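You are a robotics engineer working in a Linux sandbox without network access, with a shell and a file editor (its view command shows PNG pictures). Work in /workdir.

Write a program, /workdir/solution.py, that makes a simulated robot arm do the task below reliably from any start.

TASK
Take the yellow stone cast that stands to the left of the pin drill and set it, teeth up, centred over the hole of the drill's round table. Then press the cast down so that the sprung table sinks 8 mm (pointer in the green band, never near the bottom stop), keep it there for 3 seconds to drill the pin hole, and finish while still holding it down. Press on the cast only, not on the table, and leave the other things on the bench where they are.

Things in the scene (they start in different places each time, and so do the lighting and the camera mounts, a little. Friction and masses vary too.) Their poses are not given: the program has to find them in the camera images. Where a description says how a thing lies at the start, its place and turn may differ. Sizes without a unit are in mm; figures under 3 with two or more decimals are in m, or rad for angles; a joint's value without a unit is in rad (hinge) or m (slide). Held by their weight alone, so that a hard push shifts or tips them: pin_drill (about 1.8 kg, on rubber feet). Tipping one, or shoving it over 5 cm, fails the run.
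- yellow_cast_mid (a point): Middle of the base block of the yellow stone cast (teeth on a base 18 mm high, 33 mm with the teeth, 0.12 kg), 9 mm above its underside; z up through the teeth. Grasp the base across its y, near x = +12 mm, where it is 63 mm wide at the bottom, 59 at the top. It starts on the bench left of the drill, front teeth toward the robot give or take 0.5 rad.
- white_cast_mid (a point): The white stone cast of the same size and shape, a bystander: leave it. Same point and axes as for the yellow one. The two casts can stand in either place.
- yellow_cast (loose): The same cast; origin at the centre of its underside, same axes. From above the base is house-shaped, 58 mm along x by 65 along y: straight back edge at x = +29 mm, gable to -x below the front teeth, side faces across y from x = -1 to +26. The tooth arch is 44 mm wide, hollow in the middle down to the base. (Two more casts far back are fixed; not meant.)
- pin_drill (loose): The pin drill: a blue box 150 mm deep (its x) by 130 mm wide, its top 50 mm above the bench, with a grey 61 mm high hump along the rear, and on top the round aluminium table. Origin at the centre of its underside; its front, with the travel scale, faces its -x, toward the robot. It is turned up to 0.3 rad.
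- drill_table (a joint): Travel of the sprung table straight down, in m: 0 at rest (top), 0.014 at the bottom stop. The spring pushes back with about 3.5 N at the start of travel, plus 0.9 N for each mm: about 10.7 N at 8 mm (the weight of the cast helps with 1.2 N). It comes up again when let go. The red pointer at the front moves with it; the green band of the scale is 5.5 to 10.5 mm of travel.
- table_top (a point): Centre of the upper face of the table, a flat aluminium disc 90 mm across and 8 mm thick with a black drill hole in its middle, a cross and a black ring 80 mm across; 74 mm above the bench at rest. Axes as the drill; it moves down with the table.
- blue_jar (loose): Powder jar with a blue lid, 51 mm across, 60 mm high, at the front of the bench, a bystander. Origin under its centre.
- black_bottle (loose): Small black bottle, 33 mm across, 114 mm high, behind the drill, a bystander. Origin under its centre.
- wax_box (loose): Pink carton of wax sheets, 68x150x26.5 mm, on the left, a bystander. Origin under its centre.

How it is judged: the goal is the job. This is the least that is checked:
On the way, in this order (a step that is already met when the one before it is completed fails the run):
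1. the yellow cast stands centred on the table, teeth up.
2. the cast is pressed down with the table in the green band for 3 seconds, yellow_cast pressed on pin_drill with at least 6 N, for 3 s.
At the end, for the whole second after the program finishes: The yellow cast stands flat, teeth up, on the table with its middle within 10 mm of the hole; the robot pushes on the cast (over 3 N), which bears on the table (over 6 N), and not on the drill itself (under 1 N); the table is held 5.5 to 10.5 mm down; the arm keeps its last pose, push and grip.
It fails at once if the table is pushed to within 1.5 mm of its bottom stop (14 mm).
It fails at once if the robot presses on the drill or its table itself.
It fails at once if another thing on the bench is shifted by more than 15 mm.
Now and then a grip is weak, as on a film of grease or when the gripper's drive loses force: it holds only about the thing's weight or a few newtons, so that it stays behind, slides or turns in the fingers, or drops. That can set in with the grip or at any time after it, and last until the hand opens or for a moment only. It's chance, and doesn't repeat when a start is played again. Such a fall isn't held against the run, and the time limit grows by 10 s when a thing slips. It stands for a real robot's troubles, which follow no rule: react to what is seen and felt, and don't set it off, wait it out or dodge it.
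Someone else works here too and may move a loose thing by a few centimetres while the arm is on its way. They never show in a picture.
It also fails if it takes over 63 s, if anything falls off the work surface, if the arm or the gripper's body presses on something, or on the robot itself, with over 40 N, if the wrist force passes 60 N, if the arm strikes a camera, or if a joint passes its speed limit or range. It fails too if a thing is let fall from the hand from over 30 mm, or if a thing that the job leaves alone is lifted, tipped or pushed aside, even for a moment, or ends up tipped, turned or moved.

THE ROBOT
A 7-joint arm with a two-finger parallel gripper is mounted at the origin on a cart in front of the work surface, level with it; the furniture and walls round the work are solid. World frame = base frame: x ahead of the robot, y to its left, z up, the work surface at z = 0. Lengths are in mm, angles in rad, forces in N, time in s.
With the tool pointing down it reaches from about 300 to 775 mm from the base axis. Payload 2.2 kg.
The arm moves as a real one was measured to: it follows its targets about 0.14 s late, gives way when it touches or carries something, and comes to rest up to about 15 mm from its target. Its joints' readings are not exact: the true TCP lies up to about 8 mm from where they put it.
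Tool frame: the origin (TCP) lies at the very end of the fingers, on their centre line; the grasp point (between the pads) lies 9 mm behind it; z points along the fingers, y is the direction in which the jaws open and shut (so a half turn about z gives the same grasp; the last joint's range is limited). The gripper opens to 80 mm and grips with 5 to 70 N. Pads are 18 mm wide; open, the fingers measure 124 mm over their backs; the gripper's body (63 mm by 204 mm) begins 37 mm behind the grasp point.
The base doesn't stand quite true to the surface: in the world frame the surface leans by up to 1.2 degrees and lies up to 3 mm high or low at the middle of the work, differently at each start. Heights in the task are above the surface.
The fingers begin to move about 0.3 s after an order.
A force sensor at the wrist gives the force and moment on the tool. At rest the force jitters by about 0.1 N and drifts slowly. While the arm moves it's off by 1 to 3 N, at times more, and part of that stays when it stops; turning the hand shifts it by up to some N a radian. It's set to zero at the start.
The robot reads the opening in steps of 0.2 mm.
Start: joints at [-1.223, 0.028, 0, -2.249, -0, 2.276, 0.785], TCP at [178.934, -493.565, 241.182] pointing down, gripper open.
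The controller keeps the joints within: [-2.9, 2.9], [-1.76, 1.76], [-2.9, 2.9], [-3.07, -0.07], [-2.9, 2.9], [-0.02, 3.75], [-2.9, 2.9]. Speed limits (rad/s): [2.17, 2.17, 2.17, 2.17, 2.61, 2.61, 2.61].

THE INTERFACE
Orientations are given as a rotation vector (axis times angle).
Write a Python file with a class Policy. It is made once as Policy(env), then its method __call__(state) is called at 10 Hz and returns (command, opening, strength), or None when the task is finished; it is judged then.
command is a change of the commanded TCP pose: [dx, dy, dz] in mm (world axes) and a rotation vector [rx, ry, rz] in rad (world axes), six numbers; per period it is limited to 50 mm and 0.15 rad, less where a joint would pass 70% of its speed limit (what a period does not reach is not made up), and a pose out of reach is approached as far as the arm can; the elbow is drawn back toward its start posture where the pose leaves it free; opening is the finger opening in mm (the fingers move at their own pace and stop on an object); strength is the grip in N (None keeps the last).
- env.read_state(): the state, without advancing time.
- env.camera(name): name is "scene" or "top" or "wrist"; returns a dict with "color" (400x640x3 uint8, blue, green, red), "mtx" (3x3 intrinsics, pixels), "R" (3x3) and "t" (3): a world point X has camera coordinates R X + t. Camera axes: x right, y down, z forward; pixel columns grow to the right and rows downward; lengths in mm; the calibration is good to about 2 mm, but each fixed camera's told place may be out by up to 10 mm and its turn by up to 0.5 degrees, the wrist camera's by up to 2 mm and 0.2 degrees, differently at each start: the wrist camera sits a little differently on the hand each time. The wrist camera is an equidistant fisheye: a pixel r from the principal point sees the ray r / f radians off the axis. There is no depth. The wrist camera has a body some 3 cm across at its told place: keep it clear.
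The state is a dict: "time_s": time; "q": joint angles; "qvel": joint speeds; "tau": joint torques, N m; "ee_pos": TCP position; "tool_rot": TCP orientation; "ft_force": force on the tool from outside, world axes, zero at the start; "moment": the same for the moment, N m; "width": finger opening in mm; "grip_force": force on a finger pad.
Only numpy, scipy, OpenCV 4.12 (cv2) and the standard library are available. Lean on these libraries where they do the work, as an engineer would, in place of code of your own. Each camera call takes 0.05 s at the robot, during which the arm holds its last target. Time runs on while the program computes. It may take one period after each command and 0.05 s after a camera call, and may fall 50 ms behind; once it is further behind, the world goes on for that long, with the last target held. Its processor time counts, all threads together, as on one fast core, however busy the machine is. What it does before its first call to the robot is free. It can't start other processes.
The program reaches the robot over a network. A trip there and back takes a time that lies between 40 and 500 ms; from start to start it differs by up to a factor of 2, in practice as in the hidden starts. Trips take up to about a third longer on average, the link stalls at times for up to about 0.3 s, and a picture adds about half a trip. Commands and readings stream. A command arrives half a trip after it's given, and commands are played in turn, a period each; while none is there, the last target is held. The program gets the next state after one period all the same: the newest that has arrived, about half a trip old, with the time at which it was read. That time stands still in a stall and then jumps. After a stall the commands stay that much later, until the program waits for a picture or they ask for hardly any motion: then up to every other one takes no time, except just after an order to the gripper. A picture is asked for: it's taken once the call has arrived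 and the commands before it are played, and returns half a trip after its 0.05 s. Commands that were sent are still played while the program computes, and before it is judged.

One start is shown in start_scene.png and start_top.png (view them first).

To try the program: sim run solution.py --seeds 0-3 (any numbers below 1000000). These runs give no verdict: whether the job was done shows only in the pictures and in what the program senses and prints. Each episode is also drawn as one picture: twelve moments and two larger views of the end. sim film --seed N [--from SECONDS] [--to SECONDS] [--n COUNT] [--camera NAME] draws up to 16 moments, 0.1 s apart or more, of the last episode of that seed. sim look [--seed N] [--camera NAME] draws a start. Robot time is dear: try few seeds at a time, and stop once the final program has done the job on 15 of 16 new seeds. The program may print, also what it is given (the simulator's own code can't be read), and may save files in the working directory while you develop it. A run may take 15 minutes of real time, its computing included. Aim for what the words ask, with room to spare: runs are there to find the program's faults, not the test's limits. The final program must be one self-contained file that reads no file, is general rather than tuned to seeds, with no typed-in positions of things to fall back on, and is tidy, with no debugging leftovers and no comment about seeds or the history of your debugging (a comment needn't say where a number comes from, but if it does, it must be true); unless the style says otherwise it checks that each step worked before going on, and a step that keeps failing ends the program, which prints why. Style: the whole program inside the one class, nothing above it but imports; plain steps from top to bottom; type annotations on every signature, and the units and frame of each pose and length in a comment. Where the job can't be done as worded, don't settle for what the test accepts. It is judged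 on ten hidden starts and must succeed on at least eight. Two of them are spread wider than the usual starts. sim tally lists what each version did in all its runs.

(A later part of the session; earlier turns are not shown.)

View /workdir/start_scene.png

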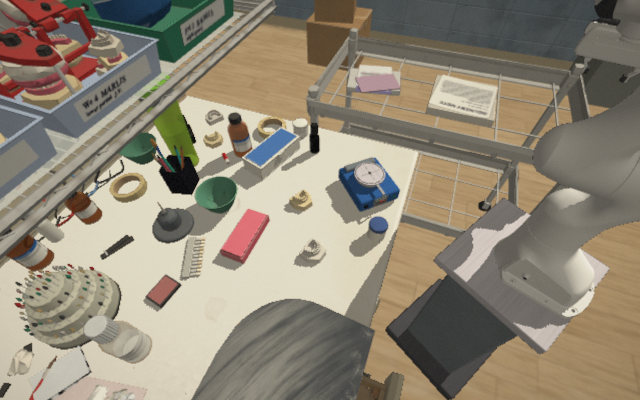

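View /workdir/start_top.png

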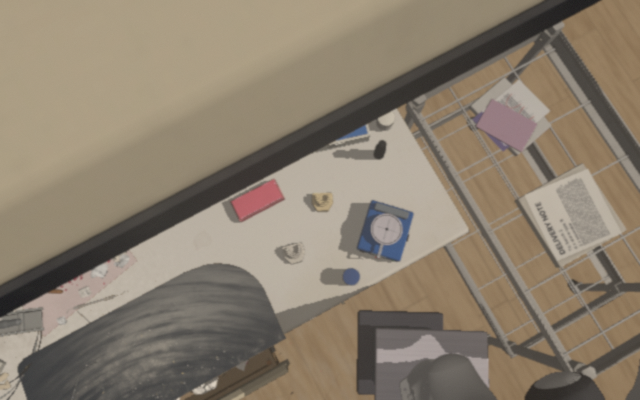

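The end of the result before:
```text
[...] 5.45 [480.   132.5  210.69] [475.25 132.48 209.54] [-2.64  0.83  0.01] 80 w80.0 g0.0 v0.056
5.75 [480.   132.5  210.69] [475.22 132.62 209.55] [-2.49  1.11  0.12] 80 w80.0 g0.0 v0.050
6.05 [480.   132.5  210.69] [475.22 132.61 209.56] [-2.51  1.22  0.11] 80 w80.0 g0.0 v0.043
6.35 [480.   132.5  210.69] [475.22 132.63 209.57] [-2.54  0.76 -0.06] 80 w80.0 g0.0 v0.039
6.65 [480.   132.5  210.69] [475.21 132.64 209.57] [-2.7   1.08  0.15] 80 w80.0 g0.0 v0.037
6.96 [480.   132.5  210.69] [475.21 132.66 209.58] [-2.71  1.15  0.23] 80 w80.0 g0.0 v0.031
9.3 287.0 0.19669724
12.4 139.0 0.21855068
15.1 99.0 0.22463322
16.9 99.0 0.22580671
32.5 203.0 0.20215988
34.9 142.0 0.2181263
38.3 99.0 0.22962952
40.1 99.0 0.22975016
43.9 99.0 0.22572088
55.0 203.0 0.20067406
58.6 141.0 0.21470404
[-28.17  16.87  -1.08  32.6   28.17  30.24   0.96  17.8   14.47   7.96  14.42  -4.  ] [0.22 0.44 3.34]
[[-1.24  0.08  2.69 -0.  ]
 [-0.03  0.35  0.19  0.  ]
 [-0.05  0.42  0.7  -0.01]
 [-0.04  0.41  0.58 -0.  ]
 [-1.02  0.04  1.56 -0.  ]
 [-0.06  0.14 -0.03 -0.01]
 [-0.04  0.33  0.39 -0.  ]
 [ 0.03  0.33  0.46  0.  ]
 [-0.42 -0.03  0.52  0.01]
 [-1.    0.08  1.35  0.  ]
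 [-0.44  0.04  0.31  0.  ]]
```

```bash
cd /workdir; python3 - <<'E'
s=open('solution.py').read()
def between(a,b,new):
    global s
    i=s.index(a);j=s.index(b,i);s=s[:i]+new+s[j:]
between("    HALF_CAST =","    CAST_HEIGHT",'''    HALF_CAST = ((-28.3, 16.9, 0.0), (-1.2, 32.6, 0.0), (28.3, 30.3, 0.0),
                 (-27.0, 16.1, 18.0), (-1.1, 31.1, 18.0), (27.0, 28.9, 18.0),
                 (19.0, 17.0, 31.0), (8.0, 15.0, 31.0), (-4.0, 4.0, 31.0))
''')
s=s.replace('''    CARRY = 50.0  # mm from the table up to the TCP while carrying: the cast clears the bottle
''','''    CARRY = 50.0  # mm from the table up to the TCP while carrying: the cast clears the bottle
    PLAY = 10.0  # mm of command that the joints' friction swallows when the arm turns upward
''')
s=s.replace('''        self.opening = 80.0  # mm, as ordered
''','''        self.opening = 80.0  # mm, as ordered
        self.in_flight: deque[np.ndarray] = deque(maxlen=4)  # commands that don't show in the state yet
        self.stale = False  # the link has stalled and the state is the same as before
''')
s=s.replace("from typing","from collections import deque\nfrom typing")
between("        self.state = state\n        try","        except StopIteration",'''        self.stale = state["time_s"] == self.state.get("time_s")
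        self.state = state
        try:
            self.in_flight.append(next(self.steps))
            return self.in_flight[-1], self.opening, self.GRIP
''')
between("    def pick(","    def check_centred",'''    def pick(self, cast: np.ndarray, obstacles: np.ndarray) -> Steps:
        """Grasps and lifts the cast; returns its origin in the tool frame, or None on a miss."""
        # Hover with the fingertips above the teeth until the cast is seen right below.
        for _ in range(self.TRIES):
            grasp, width = self.plan_grasp(cast, obstacles)
            self.opening = width + 14
            yield from self.move(grasp + (0, 0, self.CAST_HEIGHT + 20, 0, 0))
            yield from self.settle()
            seen = self.find_cast(self.look("wrist"), cast[:3], 90)
            if seen is None:
                return self.report("lost sight of the cast")
            shift, turn = seen[:3] - cast[:3], self.wrap(seen[3] - cast[3])
            cast = seen
            if np.linalg.norm(shift[:2]) < 10 and abs(turn) < 0.1:
                break
        else:
            return self.report("the cast keeps moving")

        # Go down round it and close.
        if not (yield from self.lower(grasp + np.r_[shift, turn, 0], 6.0)):
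            return self.report("the hand met something on the way down to the cast")
        seen = self.find_cast(self.look("wrist"), cast[:3], 70, cast[3])
        if seen is None or np.linalg.norm(seen[:2] - cast[:2]) > 8:
            return self.report("the cast is not between the fingers")
        in_hand = self.to_tool(seen[:3])
        yield from self.fingers(width - 25)
        if abs(self.state["width"] - width) > 7:
            return self.report(f"the fingers closed to {self.state['width']:.1f} mm")

        # Lift it a little and see that it came along, then lift it clear.
        yield from self.rise(self.aim[2] + 12)
        yield from self.settle()
        held = self.find_held_cast(self.look("wrist"), in_hand)
        if held is None or np.linalg.norm(self.to_tool(held[:3]) - in_hand) > 7:
            return self.report("the cast slipped as it was lifted")
        in_hand = self.to_tool(held[:3])
        yield from self.move(np.r_[self.aim[:2], self.table[2] + self.CARRY, self.aim[3:]])
        return in_hand

    def set_down(self, in_hand: np.ndarray) -> Steps:
        """Carries the cast (origin at `in_hand`, tool frame) to the table and leaves it there."""
        # Hover until the cast is seen over the table's centre.
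        for _ in range(self.TRIES):
            hover = np.r_[self.table + (0, 0, self.CARRY), self.FACING, self.aim[4]]
            hover[:2] -= self.orientation(hover).apply(in_hand)[:2]
            if not (self.holding() and (yield from self.move(hover, carrying=True))):
                return self.report("the cast fell on the way")
            yield from self.settle()
            picture = self.look("wrist")
            cast = self.find_held_cast(picture, in_hand)
            if cast is None:
                return self.report("the cast slipped on the way")
            in_hand = self.to_tool(cast[:3])
            table = self.find_table(picture, 60)
            if table is None:
                yield from self.survey_table(self.CARRY + 30)
                continue
            self.table = table
            if np.linalg.norm(table[:2] - cast[:2]) < 20:
                break
        else:
            return self.report("could not line the cast up with the table")

        # Lower it until it stands, never so far that a fingertip could reach the table.
        goal = np.r_[self.table - self.orientation(self.aim).apply(in_hand), self.aim[3:]]
        goal[2] = max(goal[2] - 1.0, self.table[2] + self.tip_drop(goal[4]) + 4)
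        yield from self.lower(goal, 3.5)
        yield from self.fingers(80)
        yield from self.rise(self.table[2] + self.CAST_HEIGHT + 17)
        return True

    def let_go(self) -> Steps:
        """Frees the hand after a mishap, lowering the cast first if it still hangs in the fingers.

        Returns the place at which to look for the cast.
        """
        yield from self.settle()
        over_table = np.linalg.norm(self.aim[:2] - self.table[:2]) < self.TABLE_RADIUS
        place = np.r_[self.aim[:2], self.table[2] - (0 if over_table else self.TABLE_HEIGHT)]
        if self.holding():
            yield from self.lower(np.r_[place + (0, 0, self.tip_drop(self.aim[4]) + 12), self.aim[3:]], 3.5)
        yield from self.fingers(80)
        yield from self.rise(self.table[2] + self.CARRY)
        return place

''')
between("        teeth = self.table[2]","    # ------------------------------------------------------------------ grasp pl",'''        teeth = self.table[2] + self.CAST_HEIGHT
        yield from self.fingers(2.0)
        yield from self.lower(np.r_[cast[:2], teeth + 5, self.aim[3], 0], 3.0)
        yield from self.settle()
        self.look("wrist")
        zero = yield from self.mean_force()
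        for i in range(100):
            if self.state["ft_force"][2] - zero > 9.0:
                break
            yield self.step_to(self.aim - (0, 0, 0.4, 0, 0))
        yield from self.wait(20)
        self.look("wrist")
        yield from self.wait(20)

''')
between("    def lower(","    def fingers",'''    def rise(self, height: float) -> Steps:
        """Goes straight up until the TCP is at about `height`, making up for the joints' play."""
        self.aim = self.aim - (0, 0, self.PLAY, 0, 0)
        yield from self.move(np.r_[self.aim[:2], height, self.aim[3:]])

    def lower(self, goal: np.ndarray, limit: float) -> Steps:
        """Steers down onto a hand pose, lining up first; stops (False) at a push of `limit` N."""
        zero = self.state["ft_force"][2]
        self.aim = goal
        for _ in range(60):
            if self.state["ft_force"][2] - zero > limit:
                self.aim = np.r_[self.state["ee_pos"], goal[3:]]
                yield -np.sum(self.in_flight, axis=0)
                return False
            error = self.error()
            aside = np.linalg.norm(error[:2])
            if aside < 3 and error[2] > -1:
                break
            rest = error - np.sum(self.in_flight, axis=0)
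            rest[2] = min(rest[2] + np.clip(6 * (aside - 3), 0, 20) - 0.5, 0)
            yield np.clip(0.5 * rest, -5, 5) * (not self.stale)
        return True

    def settle(self) -> Steps:
        """Waits for the hand to come to rest."""
        yield from self.wait(3)
        for _ in range(15):
            before = self.error()
            yield np.zeros(6)
            change = self.error() - before
            if not self.stale and np.linalg.norm(change[:3]) < 1.0 and np.linalg.norm(change[3:]) < 0.01:
                return

''')
between("    def sink(","    def error","")
s=s.replace('''        self.state = self.env.read_state()
''','''        self.state = self.env.read_state()
        self.in_flight.clear()
''')
s=s.replace('''    @staticmethod
    def orientation''','''    @staticmethod
    def wrap(angle: float) -> float:
        return (angle + np.pi) % (2 * np.pi) - np.pi

    @staticmethod
    def orientation''')
open('solution.py','w').write(s)
E
./go.sh 1; python3 show.py 1;  python3 tr.py 1 9.5 60
```

View /workdir/v.png

```text
seed 1: ran (40.22 s, 0.21 s of it while the program computed)
  peaks (forces smoothed over 0.04 s; joint_speed as a share of its limit): {'wrist_N': 9.58, 'joint_speed': 0.63}
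  printed:
    TAG 1799221707423433
     5.4 table [435.27 127.    74.99]
     7.5 cast [454.58 318.13  -8.83   0.11] ee [430.63 320.49 184.59] w 80.0 g 0.0
      grasp [454.58 318.13  -2.33   1.68   0.  ] 57.0 room 13.0
     9.7 cast [449.52 319.03  -2.92   0.11] ee [451.5  312.52  51.22] w 71.0 g 0.0
     12.1 cast [449.46 318.93  -2.32   0.12] ee [449.49 319.67   4.13] w 71.0 g 0.0
     14.2 cast [452.95 323.59   7.23   0.11] ee [454.76 324.16  13.33] w 55.4 g 39.6
     17.4 cast [441.73 137.11 117.2    1.53] ee [441.29 138.98 123.75] w 55.4 g 39.6
     17.4 table [435.22 127.66  75.38]
     22.0 table [435.18 127.67  74.89]
     22.0 cast [434.6  127.09  71.73   1.57] ee [444.95 131.43 130.7 ] w 80.0 g 0.0
    cast set down 0.8 mm from the hole
seed 1 drawn, picture: /workdir/pics/film_29_1.png
1 run

9.53 [449.52 319.03   3.58] [451.04 312.19  50.87] [-1.88  2.83  0.06] 71 w71.0 g0.0 v0.036
9.83 [449.52 319.03   3.58] [451.5  312.52  51.23] [-1.54  3.    0.17] 71 w71.0 g0.0 v0.003
9.93 [449.52 319.03   3.58] [451.59 312.58  51.2 ] [-1.45  3.15  0.32] 71 w71.0 g0.0 v0.055
10.03 [449.52 319.03   3.58] [452.01 313.04  50.19] [-1.39  2.77  0.53] 71 w71.0 g0.0 v0.091
10.13 [449.52 319.03   3.58] [451.76 313.7   46.95] [-1.41  2.74  0.71] 71 w71.0 g0.0 v0.118
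10.23 [449.52 319.03   3.58] [450.74 314.32  41.89] [-1.54  2.73  0.7 ] 71 w71.0 g0.0 v0.127
10.33 [449.52 319.03   3.58] [449.66 314.76  36.2 ] [-1.37  2.72 -0.13] 71 w71.0 g0.0 v0.132
10.43 [449.52 319.03   3.58] [449.08 315.17  31.06] [-1.51  2.9   0.65] 71 w71.0 g0.0 v0.123
10.53 [449.52 319.03   3.58] [449.08 316.08  26.7 ] [-1.45  2.74 -0.31] 71 w71.0 g0.0 v0.113
10.63 [449.52 319.03   3.58] [449.32 317.36  22.91] [-1.39  2.86 -0.34] 71 w71.0 g0.0 v0.101
10.73 [449.52 319.03   3.58] [449.54 318.55  19.52] [-1.57  2.77  0.11] 71 w71.0 g0.0 v0.095
10.83 [449.52 319.03   3.58] [449.47 319.18  16.05] [-1.66  3.16  0.03] 71 w71.0 g0.0 v0.089
10.93 [449.52 319.03   3.58] [449.16 319.21  12.87] [-1.64  2.81  0.1 ] 71 w71.0 g0.0 v0.067
11.03 [449.52 319.03   3.58] [448.91 319.15  10.55] [-1.58  3.02  0.21] 71 w71.0 g0.0 v0.044
11.13 [449.52 319.03   3.58] [448.93 319.3    9.22] [-1.62  3.03  0.15] 71 w71.0 g0.0 v0.026
11.23 [449.52 319.03   3.58] [449.29 319.62   8.67] [-1.65  2.73  0.14] 71 w71.0 g0.0 v0.022
11.33 [449.52 319.03   3.58] [449.67 319.88   8.27] [-1.64  2.99  0.18] 71 w71.0 g0.0 v0.024
11.43 [449.52 319.03   3.58] [449.77 319.83   7.58] [-1.81  2.88  0.07] 71 w71.0 g0.0 v0.024
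11.53 [449.52 319.03   3.58] [449.6  319.48   6.6 ] [-1.34  2.52  0.19] 71 w71.0 g0.0 v0.023
11.63 [449.52 319.03   3.58] [449.34 319.12   5.6 ] [-1.63  2.87  0.13] 71 w71.0 g0.0 v0.019
11.73 [449.52 319.03   3.58] [449.24 319.03   4.91] [-1.51  2.72 -0.22] 71 w71.0 g0.0 v0.013
11.83 [449.52 319.03   3.58] [449.35 319.27   4.6 ] [-1.63  2.74  0.13] 71 w71.0 g0.0 v0.012
11.93 [449.52 319.03   3.58] [449.52 319.6    4.48] [-1.45  2.64  0.15] 32 w71.0 g0.0 v0.007
12.23 [449.52 319.03   3.58] [449.48 319.56   3.98] [-1.69  2.76  0.08] 32 w71.0 g0.0 v0.003
12.34 [449.52 319.03   3.58] [449.48 319.5    3.9 ] [-1.53  2.59 -0.06] 32 w71.0 g0.0 v0.002
12.44 [449.52 319.03   3.58] [449.44 319.55   3.89] [-1.35  2.64  0.31] 32 w71.0 g0.0 v0.005
12.54 [449.52 319.03   3.58] [449.4  319.62   3.89] [-1.65  2.77  0.09] 32 w71.0 g0.0 v0.008
12.64 [449.52 319.03   3.58] [449.37 319.66   3.88] [-1.71  2.75  0.26] 32 w64.8 g0.0 v0.009
12.74 [449.52 319.03   3.58] [449.51 319.7    3.92] [-1.68  2.65 -0.4 ] 32 w55.6 g39.8 v0.008
12.84 [449.52 319.03   3.58] [449.52 319.69   3.89] [-1.59  2.81  0.42] 32 w55.4 g39.6 v0.008
12.94 [449.52 319.03   3.58] [449.52 319.7    3.89] [-1.81  2.5   0.81] 32 w55.4 g39.7 v0.008
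13.04 [449.52 319.03  -4.13] [449.52 319.71   3.89] [-1.98  2.55  1.06] 32 w55.4 g39.7 v0.006
13.14 [449.52 319.03   1.33] [449.52 319.71   3.89] [-2.03  2.4   1.49] 32 w55.4 g39.7 v0.006
13.24 [449.52 319.03   7.84] [449.54 319.74   3.9 ] [-2.16  2.12  1.19] 32 w55.4 g39.7 v0.008
13.34 [449.52 319.03  13.29] [449.62 319.82   3.97] [-1.62  3.   -0.93] 32 w55.4 g39.6 v0.006
13.44 [449.52 319.03  15.58] [450.04 320.29   4.31] [-1.98  2.51 -1.34] 32 w55.4 g39.6 v0.024
13.55 [449.52 319.03  15.58] [451.41 321.45   5.47] [-1.53  2.97 -1.49] 32 w55.4 g39.6 v0.023
13.64 [449.52 319.03  15.58] [452.75 322.51   7.58] [-1.46  2.88 -1.8 ] 32 w55.4 g39.6 v0.050
13.74 [449.52 319.03  15.58] [453.92 323.43  10.4 ] [-1.24  2.75 -1.12] 32 w55.4 g39.6 v0.053
13.84 [449.52 319.03  15.58] [454.57 323.97  12.47] [-1.47  2.91 -1.84] 32 w55.4 g39.6 v0.031
13.94 [449.52 319.03  18.13] [454.81 324.16  13.32] [-1.59  2.97 -1.68] 32 w55.4 g39.6 v0.005
14.25 [449.52 319.03  25.12] [454.76 324.15  13.33] [-1.69  3.1  -1.51] 32 w55.4 g39.6 v0.001
14.35 [449.52 319.03  35.55] [454.75 324.15  13.34] [-1.58  2.89 -1.64] 32 w55.4 g39.6 v0.005
14.45 [449.52 319.03  48.46] [454.74 324.2   13.93] [-2.25  3.06 -2.01] 32 w55.4 g39.6 v0.044
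14.55 [449.52 319.03  62.84] [455.05 324.53  16.96] [-1.88  3.04 -2.33] 32 w55.4 g39.5 v0.116
14.65 [449.52 319.03  77.72] [455.96 325.39  23.96] [-1.66  2.41 -2.  ] 32 w55.4 g39.6 v0.203
14.75 [449.52 319.03  92.11] [457.41 326.75  35.16] [-1.3   2.6  -2.38] 32 w55.4 g39.6 v0.279
14.85 [449.52 319.03 105.01] [459.07 328.3   49.59] [-1.69  3.05 -1.03] 32 w55.4 g39.6 v0.329
14.95 [449.52 319.03 115.45] [460.51 329.71  65.75] [-1.8   2.44 -1.8 ] 32 w55.4 g39.6 v0.347
15.06 [449.52 319.03 122.44] [461.3  330.64  83.28] [-1.14  3.37 -1.18] 32 w55.4 g39.6 v0.339
15.15 [449.52 319.03 124.99] [461.26 330.87  96.89] [-1.65  2.43 -1.36] 32 w55.4 g39.6 v0.311
15.25 [449.35 316.9  124.99] [460.75 330.74 109.49] [-1.62  3.03 -1.34] 32 w55.4 g39.6 v0.252
15.35 [448.89 310.87 124.99] [460.06 330.4  118.87] [-1.16  2.63 -0.59] 32 w55.4 g39.6 v0.176
15.45 [448.16 301.49 124.99] [459.34 329.87 124.2 ] [-1.56  2.69 -0.66] 32 w55.4 g39.6 v0.090
15.55 [447.22 289.33 124.99] [458.57 328.45 125.48] [-1.64  3.2  -1.06] 32 w55.4 g39.6 v0.097
15.65 [446.11 274.94 124.99] [457.4  324.77 124.08] [-1.97  3.62 -1.5 ] 32 w55.4 g39.6 v0.489
15.75 [444.87 258.88 124.99] [456.57 317.56 122.07] [-1.99  4.29 -2.19] 32 w55.4 g39.6 v0.828
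15.85 [443.54 241.71 124.99] [456.38 306.5  120.74] [-1.95  3.49 -1.11] 32 w55.4 g39.5 v1.106
15.95 [442.17 223.98 124.99] [456.52 292.32 120.42] [-1.65  2.73 -1.19] 32 w55.4 g39.6 v1.326
16.04 [440.8  206.25 124.99] [456.62 277.49 120.71] [-1.91  2.77 -2.14] 32 w55.4 g39.5 v1.469
16.15 [439.47 189.08 124.99] [456.1  258.49 121.21] [-2.24  2.88 -1.3 ] 32 w55.4 g39.6 v1.588
16.25 [438.23 173.02 124.99] [455.   240.23 121.61] [-2.44  2.78 -1.94] 32 w55.4 g39.5 v1.642
16.35 [437.11 158.63 124.99] [453.51 221.86 121.92] [-2.95  1.79 -1.24] 32 w55.4 g39.6 v1.646
16.45 [436.17 146.47 124.99] [451.82 203.92 122.17] [-2.24  2.09 -1.57] 32 w55.4 g39.6 v1.594
16.55 [435.45 137.09 124.99] [449.98 187.2  122.39] [-2.85  1.34 -1.79] 32 w55.4 g39.6 v1.489
16.65 [434.98 131.06 124.99] [448.08 172.29 122.6 ] [-2.5   0.99 -1.15] 32 w55.4 g39.6 v1.328
16.75 [434.82 128.93 124.99] [446.23 159.67 122.82] [-2.97  1.27 -0.83] 32 w55.4 g39.6 v1.112
16.85 [434.82 128.93 124.99] [444.56 149.77 123.05] [-2.2   0.84 -1.71] 32 w55.4 g39.6 v0.842
16.95 [434.82 128.93 124.99] [443.15 142.99 123.29] [-2.79  0.36 -0.74] 32 w55.4 g39.6 v0.520
17.05 [434.82 128.93 124.99] [442.09 139.65 123.52] [-2.4   0.62 -1.11] 32 w55.4 g39.6 v0.226
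17.15 [434.82 128.93 124.99] [441.41 139.06 123.7 ] [-2.25  1.34 -1.33] 32 w55.4 g39.6 v0.068
17.25 [434.45 129.58  80.89] [441.26 138.99 123.74] [-2.36  1.39 -1.39] 32 w55.4 g39.6 v0.024
17.63 [434.45 129.58  80.89] [441.29 138.97 123.75] [-2.27  1.32 -1.31] 32 w55.4 g39.6 v0.002
17.73 [434.45 129.58  80.89] [441.52 138.81 123.51] [-1.91  1.65 -0.77] 32 w55.4 g39.6 v0.160
17.83 [434.45 129.58  80.89] [440.93 137.23 121.23] [-2.14  1.65 -0.83] 32 w55.4 g39.6 v0.283
17.93 [434.45 129.58  80.89] [438.09 134.51 117.22] [-2.37  1.63 -1.33] 32 w55.4 g39.6 v0.258
18.03 [434.45 129.58  80.89] [434.52 132.14 113.41] [-2.64  0.95 -1.43] 32 w55.4 g39.6 v0.138
18.13 [434.45 129.58  80.89] [431.82 131.02 111.19] [-2.85  0.89 -1.47] 32 w55.4 g39.6 v0.031
18.23 [434.45 129.58  80.89] [431.48 130.92 110.96] [-2.4   0.74 -1.19] 32 w55.4 g39.6 v0.007
18.33 [434.45 129.58  80.89] [432.03 131.07 110.7 ] [-2.12  0.79 -1.01] 32 w55.4 g39.6 v0.097
18.43 [434.45 129.58  80.89] [432.96 130.97 108.77] [-2.54  0.88 -0.88] 32 w55.4 g39.6 v0.173
18.53 [434.45 129.58  80.89] [433.18 130.15 104.55] [-2.64  0.96 -0.36] 32 w55.4 g39.6 v0.181
18.63 [434.45 129.58  80.89] [432.53 129.29  99.01] [-2.33  0.97 -1.28] 32 w55.4 g39.6 v0.147
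18.73 [434.45 129.58  80.89] [431.22 128.77  93.4 ] [-2.46  0.24 -1.39] 32 w55.4 g39.6 v0.130
18.83 [434.45 129.58  80.89] [429.91 128.43  88.95] [-2.9   1.12 -1.35] 32 w55.4 g39.6 v0.090
18.93 [434.45 129.58  80.89] [429.56 128.36  86.45] [-2.57  0.67 -1.14] 32 w55.4 g39.6 v0.064
19.03 [434.45 129.58  80.89] [430.24 128.54  85.77] [-2.74  0.51 -1.11] 32 w55.4 g39.6 v0.060
19.13 [434.45 129.58  80.89] [431.19 128.61  86.04] [-2.31  0.72 -1.2 ] 32 w55.4 g39.6 v0.025
19.23 [434.45 129.58  80.89] [431.63 128.58  86.24] [-2.43  0.55 -1.48] 32 w55.4 g39.6 v0.006
19.33 [434.45 129.58  80.89] [432.04 128.68  86.47] [-2.63  0.68 -1.07] 32 w55.4 g39.6 v0.009
19.43 [434.45 129.58  80.89] [432.27 128.75  86.22] [-2.48  0.82 -1.07] 32 w55.4 g39.6 v0.024
19.53 [434.45 129.58  80.89] [432.22 128.75  85.13] [-2.26  0.56 -1.28] 32 w55.4 g39.6 v0.041
19.63 [434.45 129.58  80.89] [432.33 128.75  83.7 ] [-2.7   0.77 -1.41] 32 w55.4 g39.6 v0.047
19.73 [434.45 129.58  80.89] [432.73 128.77  82.45] [-2.75  0.74 -1.32] 32 w55.4 g39.6 v0.041
19.83 [434.45 129.58  80.89] [433.23 128.83  81.71] [-2.54  0.76 -1.64] 80 w55.4 g39.6 v0.022
19.93 [434.45 129.58  80.89] [433.82 129.    81.47] [-2.65  0.73 -1.21] 80 w55.4 g39.6 v0.016
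20.03 [434.45 129.58  80.89] [434.23 129.12  81.41] [-2.62  0.75 -1.28] 80 w55.4 g39.6 v0.009
20.12 [434.45 129.58  80.89] [434.39 129.17  81.41] [-2.79  0.83 -1.29] 80 w55.4 g39.6 v0.003
20.23 [434.45 129.58  80.89] [434.43 129.17  81.42] [-2.54  1.   -1.56] 80 w55.4 g39.6 v0.003
20.33 [434.45 129.58  80.89] [434.71 129.22  81.58] [-2.69  0.85 -0.15] 80 w61.0 g0.0 v0.017
20.43 [434.45 129.58  80.89] [435.47 129.39  82.02] [-2.5   1.03 -0.32] 80 w70.4 g0.0 v0.010
20.53 [434.45 129.58  80.89] [435.9  129.46  82.27] [-2.53  0.74 -0.06] 80 w78.3 g0.0 v0.004
20.63 [434.45 129.58  73.23] [436.01 129.43  82.32] [-2.39  0.77  0.02] 80 w79.8 g0.0 v0.003
20.73 [434.45 129.58  79.4 ] [436.02 129.39  82.32] [-2.49  0.66  0.2 ] 80 w80.0 g0.0 v0.003
20.83 [434.45 129.58  88.13] [436.07 129.37  82.34] [-2.59  0.4  -0.02] 80 w80.0 g0.0 v0.004
20.94 [434.45 129.58  98.13] [436.65 129.51  82.69] [-2.7   0.75 -0.3 ] 80 w80.0 g0.0 v0.023
21.03 [434.45 129.58 108.14] [438.18 129.96  83.61] [-2.79  0.89 -0.4 ] 80 w80.0 g0.0 v0.042
21.13 [434.45 129.58 116.86] [440.3  130.56  86.13] [-2.65  1.08 -0.78] 80 w80.0 g0.0 v0.135
21.23 [434.45 129.58 123.04] [442.   130.99  91.94] [-2.91  1.03 -0.94] 80 w80.0 g0.0 v0.235
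21.33 [434.45 129.58 125.38] [443.39 131.3  101.02] [-2.29  1.09 -0.29] 80 w80.0 g0.0 v0.274
21.43 [434.45 129.58 125.38] [444.19 131.41 111.52] [-2.4   0.89  0.24] 80 w80.0 g0.0 v0.277
21.53 [434.45 129.58 125.38] [444.6  131.42 121.13] [-2.89  1.07  0.65] 80 w80.0 g0.0 v0.220
21.63 [434.45 129.58 125.38] [444.95 131.46 127.79] [-2.25  0.66  0.6 ] 80 w80.0 g0.0 v0.123
21.73 [434.45 129.58 125.38] [445.13 131.48 130.59] [-2.45  0.65  0.58] 80 w80.0 g0.0 v0.026
21.83 [434.45 129.58 125.38] [445.05 131.45 130.74] [-2.52  0.96  0.36] 2 w80.0 g0.0 v0.003
22.20 [434.45 129.58 125.38] [444.94 131.42 130.7 ] [-2.57  0.82  0.22] 2 w80.0 g0.0 v0.001
22.30 [434.45 129.58 125.38] [444.94 131.42 130.7 ] [-2.52  1.06 -0.07] 2 w80.0 g0.0 v0.002
22.40 [434.45 129.58 125.38] [444.94 131.42 130.7 ] [-2.78  1.11 -0.14] 2 w80.0 g0.0 v0.003
22.50 [434.45 129.58 125.38] [444.94 131.42 130.7 ] [-2.67  1.04 -0.09] 2 w80.0 g0.0 v0.002
22.60 [434.45 129.58 125.38] [444.94 131.42 130.7 ] [-2.66  1.12  0.01] 2 w73.8 g0.0 v0.002
22.70 [434.45 129.58 125.38] [444.94 131.42 130.7 ] [-2.7   0.79 -0.12] 2 w64.2 g0.0 v0.002
22.80 [434.45 129.58 125.38] [444.94 131.42 130.7 ] [-2.71  1.08 -0.13] 2 w54.4 g0.0 v0.002
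22.90 [434.45 129.58 125.38] [444.94 131.42 130.7 ] [-2.49  1.02 -0.06] 2 w44.3 g0.0 v0.003
23.00 [434.45 129.58 125.38] [444.94 131.42 130.7 ] [-2.68  0.84 -0.13] 2 w34.5 g0.0 v0.003
23.10 [434.45 129.58 125.38] [444.94 131.42 130.69] [-2.58  0.85 -0.07] 2 w24.4 g0.0 v0.002
23.20 [434.45 129.58 125.38] [444.94 131.42 130.7 ] [-2.58  1.05 -0.05] 2 w14.3 g0.0 v0.003
23.31 [434.45 129.58 125.38] [444.94 131.42 130.7 ] [-2.56  0.66 -0.22] 2 w4.5 g0.0 v0.003
23.40 [434.6  127.09 112.89] [444.94 131.42 130.7 ] [-2.43  0.87 -0.18] 2 w2.4 g0.0 v0.002
23.50 [434.6  127.09 112.89] [444.94 131.42 130.7 ] [-2.85  1.09 -0.04] 2 w2.1 g0.0 v0.002
23.60 [434.6  127.09 112.89] [444.71 131.35 130.6 ] [-2.41  0.92  0.09] 2 w1.9 g0.0 v0.035
23.70 [434.6  127.09 112.89] [443.4  130.77 129.87] [-2.27  1.18 -0.23] 2 w1.9 g0.0 v0.034
23.80 [434.6  127.09 112.89] [441.65 129.91 128.68] [-2.27  0.76  0.05] 2 w1.9 g0.0 v0.036
23.90 [434.6  127.09 112.89] [440.18 129.2  127.71] [-2.37  0.72  0.06] 2 w1.9 g0.0 v0.028
24.00 [434.6  127.09 112.89] [439.36 128.88 127.4 ] [-2.37  1.41  0.01] 2 w1.9 g0.0 v0.011
24.10 [434.6  127.09 112.89] [439.25 128.84 127.61] [-2.54  0.72  0.17] 2 w1.9 g0.0 v0.009
24.19 [434.6  127.09 112.89] [438.92 128.74 127.74] [-2.34  0.97  0.3 ] 2 w1.9 g0.0 v0.024
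24.30 [434.6  127.09 112.89] [437.62 128.3  127.29] [-2.    0.84  0.42] 2 w1.9 g0.0 v0.035
24.40 [434.6  127.09 112.89] [435.94 127.69 126.38] [-2.2   1.01 -0.18] 2 w1.9 g0.0 v0.036
24.50 [434.6  127.09 112.89] [434.35 127.12 125.28] [-1.94  1.09 -0.12] 2 w1.9 g0.0 v0.029
24.60 [434.6  127.09 112.89] [433.08 126.71 124.25] [-2.43  0.97 -0.04] 2 w1.9 g0.0 v0.055
24.70 [434.6  127.09 112.89] [432.41 126.53 123.38] [-2.33  1.3   0.17] 2 w1.9 g0.0 v0.072
24.80 [434.6  127.09 112.89] [431.94 126.4  122.67] [-2.39  1.17 -0.12] 2 w1.9 g0.0 v0.057
24.89 [434.6  127.09 112.89] [431.62 126.3  122.22] [-2.51  0.81  0.24] 2 w1.9 g0.0 v0.031
25.00 [434.6  127.09 112.89] [431.42 126.19 121.92] [-2.15  0.77  0.17] 2 w1.9 g0.0 v0.021
25.10 [434.6  127.09 112.89] [431.41 126.14 121.73] [-2.17  0.92  0.18] 2 w1.9 g0.0 v0.030
25.20 [434.6  127.09 112.89] [431.59 126.2  121.13] [-2.24  0.95  0.33] 2 w1.9 g0.0 v0.039
25.30 [434.6  127.09 112.89] [431.81 126.28 120.05] [-2.3   1.1   0.33] 2 w1.9 g0.0 v0.039
25.40 [434.6  127.09 112.89] [431.85 126.3  118.8 ] [-2.4   0.97  0.34] 2 w1.9 g0.0 v0.032
25.50 [434.6  127.09 112.89] [431.76 126.27 117.6 ] [-2.46  0.78 -0.12] 2 w1.9 g0.0 v0.036
25.60 [434.6  127.09 112.89] [431.65 126.21 116.37] [-2.39  1.08  0.31] 2 w1.9 g0.0 v0.034
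25.70 [434.6  127.09 112.89] [431.59 126.18 115.11] [-2.06  0.87 -0.02] 2 w1.9 g0.0 v0.032
25.80 [434.6  127.09 112.89] [431.59 126.19 114.08] [-2.34  1.03  0.08] 2 w1.9 g0.0 v0.024
25.90 [434.6  127.09 112.89] [431.65 126.21 113.5 ] [-2.39  1.14  0.2 ] 2 w1.9 g0.0 v0.010
26.00 [434.6  127.09 112.89] [431.7  126.22 113.32] [-2.33  1.07  0.16] 2 w1.9 g0.0 v0.002
26.10 [434.6  127.09 112.89] [431.7  126.22 113.32] [-2.42  0.96  0.11] 2 w1.9 g0.0 v0.003
26.20 [434.6  127.09 112.89] [431.7  126.21 113.32] [-2.37  1.14  0.14] 2 w1.9 g0.0 v0.002
26.30 [434.6  127.09 112.89] [431.69 126.2  113.28] [-2.32  0.98  0.2 ] 2 w1.9 g0.0 v0.005
26.40 [434.6  127.09 112.89] [431.75 126.22 113.16] [-2.15  1.1   0.1 ] 2 w1.9 g0.0 v0.007
26.50 [434.6  127.09 112.89] [431.93 126.27 113.04] [-2.46  1.07 -0.08] 2 w1.9 g0.0 v0.010
26.60 [434.6  127.09 112.89] [432.27 126.37 112.98] [-2.37  1.03  0.06] 2 w1.9 g0.0 v0.010
26.70 [434.6  127.09 112.89] [432.55 126.46 112.91] [-2.41  0.92  0.12] 2 w1.9 g0.0 v0.006
26.80 [434.6  127.09 112.89] [432.69 126.49 112.84] [-2.61  0.66  0.3 ] 2 w1.9 g0.0 v0.003
27.10 [434.6  127.09 112.89] [432.73 126.5  112.78] [-2.45  0.77  0.01] 2 w1.9 g0.0 v0.002
27.20 [434.6  127.09 112.89] [432.73 126.5  112.78] [-2.39  0.86  0.2 ] 2 w1.9 g0.0 v0.002
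27.30 [434.6  127.09 112.89] [432.73 126.5  112.78] [-2.38  0.95  0.07] 2 w1.9 g0.0 v0.002
27.40 [434.6  127.09 112.49] [432.73 126.5  112.78] [-2.21  0.92  0.15] 2 w1.9 g0.0 v0.005
27.50 [434.6  127.09 112.09] [432.73 126.5  112.78] [-2.64  0.93  0.17] 2 w1.9 g0.0 v0.002
27.60 [434.6  127.09 111.69] [432.72 126.5  112.78] [-2.3   0.81  0.14] 2 w1.9 g0.0 v0.002
27.70 [434.6  127.09 111.29] [432.71 126.5  112.68] [-2.35  0.77  0.09] 2 w1.9 g0.0 v0.006
27.79 [434.6  127.09 110.89] [432.71 126.5  112.46] [-2.31  0.91  0.36] 2 w1.9 g0.0 v0.006
27.90 [434.6  127.09 110.49] [432.7  126.5  112.05] [-2.4   0.81  0.01] 2 w1.9 g0.0 v0.012
28.00 [434.6  127.09 110.09] [432.68 126.5  111.6 ] [-2.49  0.82  0.31] 2 w1.9 g0.0 v0.016
28.10 [434.6  127.09 109.69] [432.67 126.5  111.14] [-2.16  0.96  0.38] 2 w1.9 g0.0 v0.012
28.20 [434.6  127.09 109.29] [432.66 126.5  110.7 ] [-2.27  1.13  0.11] 2 w1.9 g0.0 v0.014
28.30 [434.6  127.09 108.89] [432.65 126.5  110.3 ] [-2.14  0.95  0.1 ] 2 w1.9 g0.0 v0.012
28.40 [434.6  127.09 108.49] [432.65 126.5  109.91] [-2.11  0.86 -0.07] 2 w1.9 g0.0 v0.012
28.50 [434.6  127.09 108.09] [432.64 126.5  109.52] [-2.18  0.86  0.23] 2 w1.9 g0.0 v0.011
28.60 [434.6  127.09 107.69] [432.64 126.5  109.14] [-2.22  0.62  0.29] 2 w1.9 g0.0 v0.013
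28.70 [434.6  127.09 107.29] [432.63 126.5  108.75] [-2.28  0.65 -0.15] 2 w1.9 g0.0 v0.012
28.80 [434.6  127.09 106.89] [432.63 126.5  108.35] [-2.49  0.86  0.23] 2 w1.9 g0.0 v0.012
28.90 [434.6  127.09 106.49] [432.62 126.5  107.96] [-2.24  1.11  0.  ] 2 w1.9 g0.0 v0.011
29.00 [434.6  127.09 106.09] [432.62 126.51 107.57] [-2.19  1.02  0.19] 2 w1.9 g0.0 v0.011
29.10 [434.6  127.09 105.69] [432.63 126.51 107.17] [-2.37  1.08 -0.17] 2 w1.9 g0.0 v0.010
29.20 [434.6  127.09 105.29] [432.63 126.51 106.78] [-2.23  0.99  0.23] 2 w1.9 g0.0 v0.011
29.30 [434.6  127.09 104.89] [432.63 126.51 106.38] [-2.4   1.   -0.07] 2 w1.9 g0.0 v0.011
29.40 [434.6  127.09 104.49] [432.64 126.52 105.99] [-2.47  1.11 -0.07] 2 w1.9 g0.0 v0.011
29.50 [434.6  127.09 104.09] [432.64 126.52 105.59] [-2.42  1.06  0.08] 2 w1.9 g0.0 v0.012
29.60 [434.6  127.09 103.69] [432.64 126.52 105.2 ] [-2.26  0.97  0.38] 2 w1.9 g0.0 v0.013
29.70 [434.6  127.09 103.29] [432.69 126.52 104.94] [-3.12  0.87  1.52] 2 w1.9 g0.8 v0.003
29.80 [434.6  127.09 102.89] [432.74 126.53 104.97] [-2.84  0.72  1.21] 2 w1.9 g0.5 v0.003
29.90 [434.6  127.09 102.49] [432.73 126.52 104.96] [-2.93  0.85  1.26] 2 w1.9 g0.6 v0.003
30.00 [434.6  127.09 102.09] [432.74 126.53 104.95] [-3.    0.81  1.42] 2 w1.9 g0.7 v0.003
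30.10 [434.6  127.09 101.69] [432.78 126.53 104.94] [-3.28  0.74  1.83] 2 w1.9 g0.8 v0.004
30.20 [434.6  127.09 101.29] [432.86 126.54 104.93] [-3.31  0.67  1.9 ] 2 w1.9 g1.0 v0.007
30.30 [434.6  127.09 100.89] [432.94 126.55 104.92] [-3.2   0.72  2.54] 2 w1.9 g1.1 v0.006
30.40 [434.6  127.09 100.49] [433.01 126.56 104.88] [-3.18  0.94  2.31] 2 w1.9 g1.2 v0.005
30.50 [434.6  127.09 100.09] [433.05 126.56 104.73] [-3.36  0.86  2.68] 2 w1.9 g1.2 v0.010
30.60 [434.6  127.09  99.69] [433.08 126.57 104.52] [-3.22  0.96  2.7 ] 2 w1.9 g1.3 v0.010
30.70 [434.6  127.09  99.29] [433.09 126.57 104.3 ] [-3.43  0.99  2.83] 2 w1.9 g1.4 v0.006
30.80 [434.6  127.09  98.89] [433.09 126.58 104.1 ] [-3.59  0.71  3.26] 2 w1.9 g1.5 v0.007
30.90 [434.6  127.09  98.49] [433.09 126.58 103.92] [-3.62  0.59  3.25] 2 w1.9 g1.6 v0.010
31.00 [434.6  127.09  98.09] [433.21 126.6  103.78] [-3.34  0.68  3.41] 2 w1.9 g1.6 v0.009
31.10 [434.6  127.09  97.69] [433.29 126.62 103.62] [-3.27  0.53  3.59] 2 w1.9 g1.7 v0.010
31.20 [434.6  127.09  97.29] [433.35 126.63 103.44] [-3.5   0.86  3.9 ] 2 w1.9 g1.8 v0.009
31.30 [434.6  127.09  96.89] [433.39 126.64 103.26] [-3.63  0.38  3.98] 2 w1.9 g1.9 v0.009
31.40 [434.6  127.09  96.49] [433.44 126.66 103.08] [-3.83  0.49  4.  ] 2 w1.9 g2.0 v0.008
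31.50 [434.6  127.09  96.09] [433.49 126.67 102.9 ] [-4.05  0.37  4.4 ] 2 w1.9 g2.0 v0.009
31.60 [434.6  127.09  95.69] [433.54 126.68 102.73] [-4.04  0.38  4.3 ] 2 w1.9 g2.1 v0.007
31.70 [434.6  127.09  95.29] [433.59 126.7  102.56] [-4.17  0.34  4.75] 2 w1.9 g2.2 v0.008
31.80 [434.6  127.09  94.89] [433.64 126.71 102.38] [-4.07  0.55  4.52] 2 w1.9 g2.3 v0.007
31.89 [434.6  127.09  94.49] [433.68 126.72 102.22] [-4.05  0.53  4.88] 2 w1.9 g2.3 v0.008
32.00 [434.6  127.09  94.09] [433.73 126.74 102.03] [-4.02  0.44  5.04] 2 w1.9 g2.4 v0.008
32.10 [434.6  127.09  93.69] [433.78 126.75 101.85] [-4.27  0.4   4.82] 2 w1.9 g2.5 v0.008
32.20 [434.6  127.09  93.29] [433.83 126.76 101.67] [-4.18  0.39  5.29] 2 w1.9 g2.6 v0.008
32.30 [434.6  127.09  92.89] [433.88 126.78 101.5 ] [-4.37  0.31  5.41] 2 w1.9 g2.6 v0.008
32.40 [434.6  127.09  92.49] [433.92 126.79 101.32] [-4.26  0.33  5.55] 2 w1.9 g2.7 v0.008
32.50 [434.6  127.09  92.09] [433.97 126.8  101.15] [-4.35  0.39  5.7 ] 2 w1.9 g2.8 v0.009
32.60 [434.6  127.09  91.69] [434.01 126.82 100.97] [-4.34  0.33  5.77] 2 w1.9 g2.9 v0.007
32.70 [434.6  127.09  91.29] [434.06 126.83 100.79] [-4.54  0.45  6.35] 2 w1.9 g3.0 v0.006
32.80 [434.6  127.09  90.89] [434.11 126.84 100.62] [-4.5   0.49  6.47] 2 w1.9 g3.0 v0.008
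32.90 [434.6  127.09  90.49] [434.16 126.86 100.44] [-4.46  0.59  6.4 ] 2 w1.9 g3.1 v0.008
33.00 [434.6  127.09  90.09] [434.2  126.87 100.27] [-4.64  0.32  6.9 ] 2 w1.9 g3.2 v0.010
33.10 [434.6  127.09  89.69] [434.25 126.89 100.09] [-4.69  0.47  6.8 ] 2 w1.9 g3.3 v0.007
33.20 [434.6  127.09  89.29] [434.3  126.9   99.91] [-4.55  0.12  7.13] 2 w1.9 g3.3 v0.010
33.30 [434.6  127.09  88.89] [434.34 126.92  99.74] [-4.47  0.43  7.3 ] 2 w1.9 g3.4 v0.007
33.40 [434.6  127.09  88.49] [434.39 126.93  99.56] [-4.93  0.23  7.36] 2 w1.9 g3.5 v0.009
33.50 [434.6  127.09  88.09] [434.43 126.94  99.39] [-4.59  0.29  7.6 ] 2 w1.9 g3.6 v0.009
33.60 [434.6  127.09  87.69] [434.48 126.96  99.21] [-4.93  0.23  7.58] 2 w1.9 g3.7 v0.009
33.70 [434.6  127.09  87.29] [434.52 126.97  99.03] [-4.9   0.44  7.74] 2 w1.9 g3.7 v0.008
33.80 [434.6  127.09  86.89] [434.57 126.98  98.86] [-4.59  0.23  7.93] 2 w1.9 g3.8 v0.007
33.90 [434.6  127.09  86.49] [434.62 127.    98.68] [-4.77  0.29  8.14] 2 w1.9 g3.9 v0.010
34.00 [434.6  127.09  86.09] [434.66 127.01  98.5 ] [-4.7   0.14  8.26] 2 w1.9 g4.0 v0.007
34.10 [434.6  127.09  85.69] [434.71 127.03  98.33] [-4.97  0.37  8.14] 2 w1.9 g4.0 v0.007
34.20 [434.6  127.09  85.29] [434.75 127.04  98.15] [-5.03  0.15  8.3 ] 2 w1.9 g4.1 v0.009
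34.30 [434.6  127.09  84.89] [434.79 127.05  97.97] [-5.13  0.07  8.68] 2 w1.9 g4.2 v0.007
34.40 [434.6  127.09  84.49] [434.84 127.07  97.8 ] [-4.88  0.07  8.41] 2 w1.9 g4.3 v0.006
34.50 [434.6  127.09  84.09] [434.88 127.08  97.62] [-4.6   0.07  8.95] 2 w1.9 g4.4 v0.007
34.60 [434.6  127.09  84.09] [434.93 127.09  97.45] [-4.9   0.18  9.23] 2 w1.9 g4.4 v0.008
34.70 [434.6  127.09  84.09] [434.97 127.1   97.27] [-5.    0.09  9.49] 2 w1.9 g4.5 v0.008
34.80 [434.6  127.09  84.09] [435.01 127.12  97.1 ] [-4.89 -0.12  9.4 ] 2 w1.9 g4.6 v0.007
34.90 [434.6  127.09  84.09] [435.03 127.12  97.03] [-4.95  0.14  9.46] 2 w1.9 g4.6 v0.001
35.00 [434.6  127.09  84.09] [435.03 127.12  97.02] [-4.83 -0.17  9.46] 2 w1.9 g4.6 v0.002
35.10 [434.6  127.09  84.09] [435.03 127.12  97.02] [-5.08  0.12  9.49] 2 w1.9 g4.6 v0.002
35.20 [434.6  127.09  84.09] [435.03 127.12  97.02] [-4.85  0.05  9.42] 2 w1.9 g4.6 v0.002
35.30 [434.6  127.09  84.09] [435.03 127.12  97.02] [-5.05  0.26  9.45] 2 w1.9 g4.6 v0.004
35.40 [434.6  127.09  84.09] [435.03 127.12  97.02] [-5.04  0.11  9.36] 2 w1.9 g4.6 v0.001
35.50 [434.6  127.09  84.09] [435.03 127.12  97.02] [-5.01 -0.14  9.41] 2 w1.9 g4.6 v0.002
35.60 [434.6  127.09  84.09] [435.03 127.12  97.02] [-4.86  0.09  9.59] 2 w1.9 g4.6 v0.002
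35.70 [434.6  127.09  84.09] [435.03 127.12  97.02] [-5.01  0.09  9.39] 2 w1.9 g4.6 v0.004
35.80 [434.6  127.09  84.09] [435.03 127.12  97.03] [-5.11  0.26  9.38] 2 w1.9 g4.6 v0.005
35.91 [434.6  127.09  84.09] [435.03 127.12  97.02] [-5.07  0.1   9.47] 2 w1.9 g4.6 v0.003
36.00 [434.6  127.09  84.09] [435.03 127.12  97.02] [-4.9   0.04  9.33] 2 w1.9 g4.6 v0.002
36.10 [434.6  127.09  84.09] [435.03 127.12  97.02] [-5.03  0.23  9.57] 2 w1.9 g4.6 v0.001
36.20 [434.6  127.09  84.09] [435.03 127.12  97.02] [-5.24  0.03  9.39] 2 w1.9 g4.6 v0.002
36.30 [434.6  127.09  84.09] [435.03 127.12  97.02] [-5.31  0.24  9.44] 2 w1.9 g4.6 v0.002
36.40 [434.6  127.09  84.09] [435.03 127.12  97.02] [-5.1   0.08  9.49] 2 w1.9 g4.6 v0.002
36.50 [434.6  127.09  84.09] [435.03 127.12  97.02] [-4.96  0.19  9.34] 2 w1.9 g4.6 v0.003
36.61 [434.6  127.09  84.09] [435.03 127.12  97.02] [-5.48  0.08  9.49] 2 w1.9 g4.6 v0.003
36.91 [434.6  127.09  84.09] [435.03 127.12  97.02] [-4.99  0.1   9.64] 2 w1.9 g4.6 v0.002
37.01 [434.6  127.09  84.09] [435.03 127.12  97.03] [-5.18  0.08  9.46] 2 w1.9 g4.6 v0.003
37.11 [434.6  127.09  84.09] [435.03 127.12  97.02] [-5.08  0.21  9.57] 2 w1.9 g4.6 v0.003
37.21 [434.6  127.09  84.09] [435.03 127.12  97.02] [-4.86  0.13  9.37] 2 w1.9 g4.6 v0.003
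37.31 [434.6  127.09  84.09] [435.03 127.12  97.03] [-4.91  0.24  9.26] 2 w1.9 g4.6 v0.004
37.41 [434.6  127.09  84.09] [435.03 127.12  97.02] [-4.84  0.09  9.49] 2 w1.9 g4.6 v0.003
37.51 [434.6  127.09  84.09] [435.03 127.12  97.02] [-5.12 -0.23  9.38] 2 w1.9 g4.6 v0.002
37.60 [434.6  127.09  84.09] [435.03 127.12  97.02] [-4.85  0.07  9.4 ] 2 w1.9 g4.6 v0.003
37.71 [434.6  127.09  84.09] [435.03 127.12  97.02] [-5.31  0.11  9.28] 2 w1.9 g4.6 v0.002
37.81 [434.6  127.09  84.09] [435.03 127.12  97.02] [-4.79  0.23  9.62] 2 w1.9 g4.6 v0.004
37.91 [434.6  127.09  84.09] [435.03 127.12  97.02] [-4.91  0.11  9.43] 2 w1.9 g4.6 v0.002
38.01 [434.6  127.09  84.09] [435.03 127.12  97.02] [-4.77  0.    9.33] 2 w1.9 g4.6 v0.002
38.10 [434.6  127.09  84.09] [435.03 127.12  97.03] [-4.9   0.11  9.52] 2 w1.9 g4.6 v0.005
38.21 [434.6  127.09  84.09] [435.03 127.12  97.02] [-4.95 -0.1   9.59] 2 w1.9 g4.6 v0.002
38.31 [434.6  127.09  84.09] [435.03 127.12  97.02] [-4.77 -0.23  9.48] 2 w1.9 g4.6 v0.002
38.41 [434.6  127.09  84.09] [435.03 127.12  97.03] [-4.9   0.12  9.51] 2 w1.9 g4.6 v0.003
38.51 [434.6  127.09  84.09] [435.03 127.12  97.03] [-4.92 -0.01  9.23] 2 w1.9 g4.6 v0.003
38.61 [434.6  127.09  84.09] [435.03 127.12  97.03] [-4.96  0.17  9.51] 2 w1.9 g4.6 v0.003
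38.71 [434.6  127.09  84.09] [435.03 127.12  97.02] [-5.01  0.12  9.09] 2 w1.9 g4.6 v0.002
38.81 [434.6  127.09  84.09] [435.03 127.12  97.03] [-5.04 -0.14  9.35] 2 w1.9 g4.6 v0.002
```

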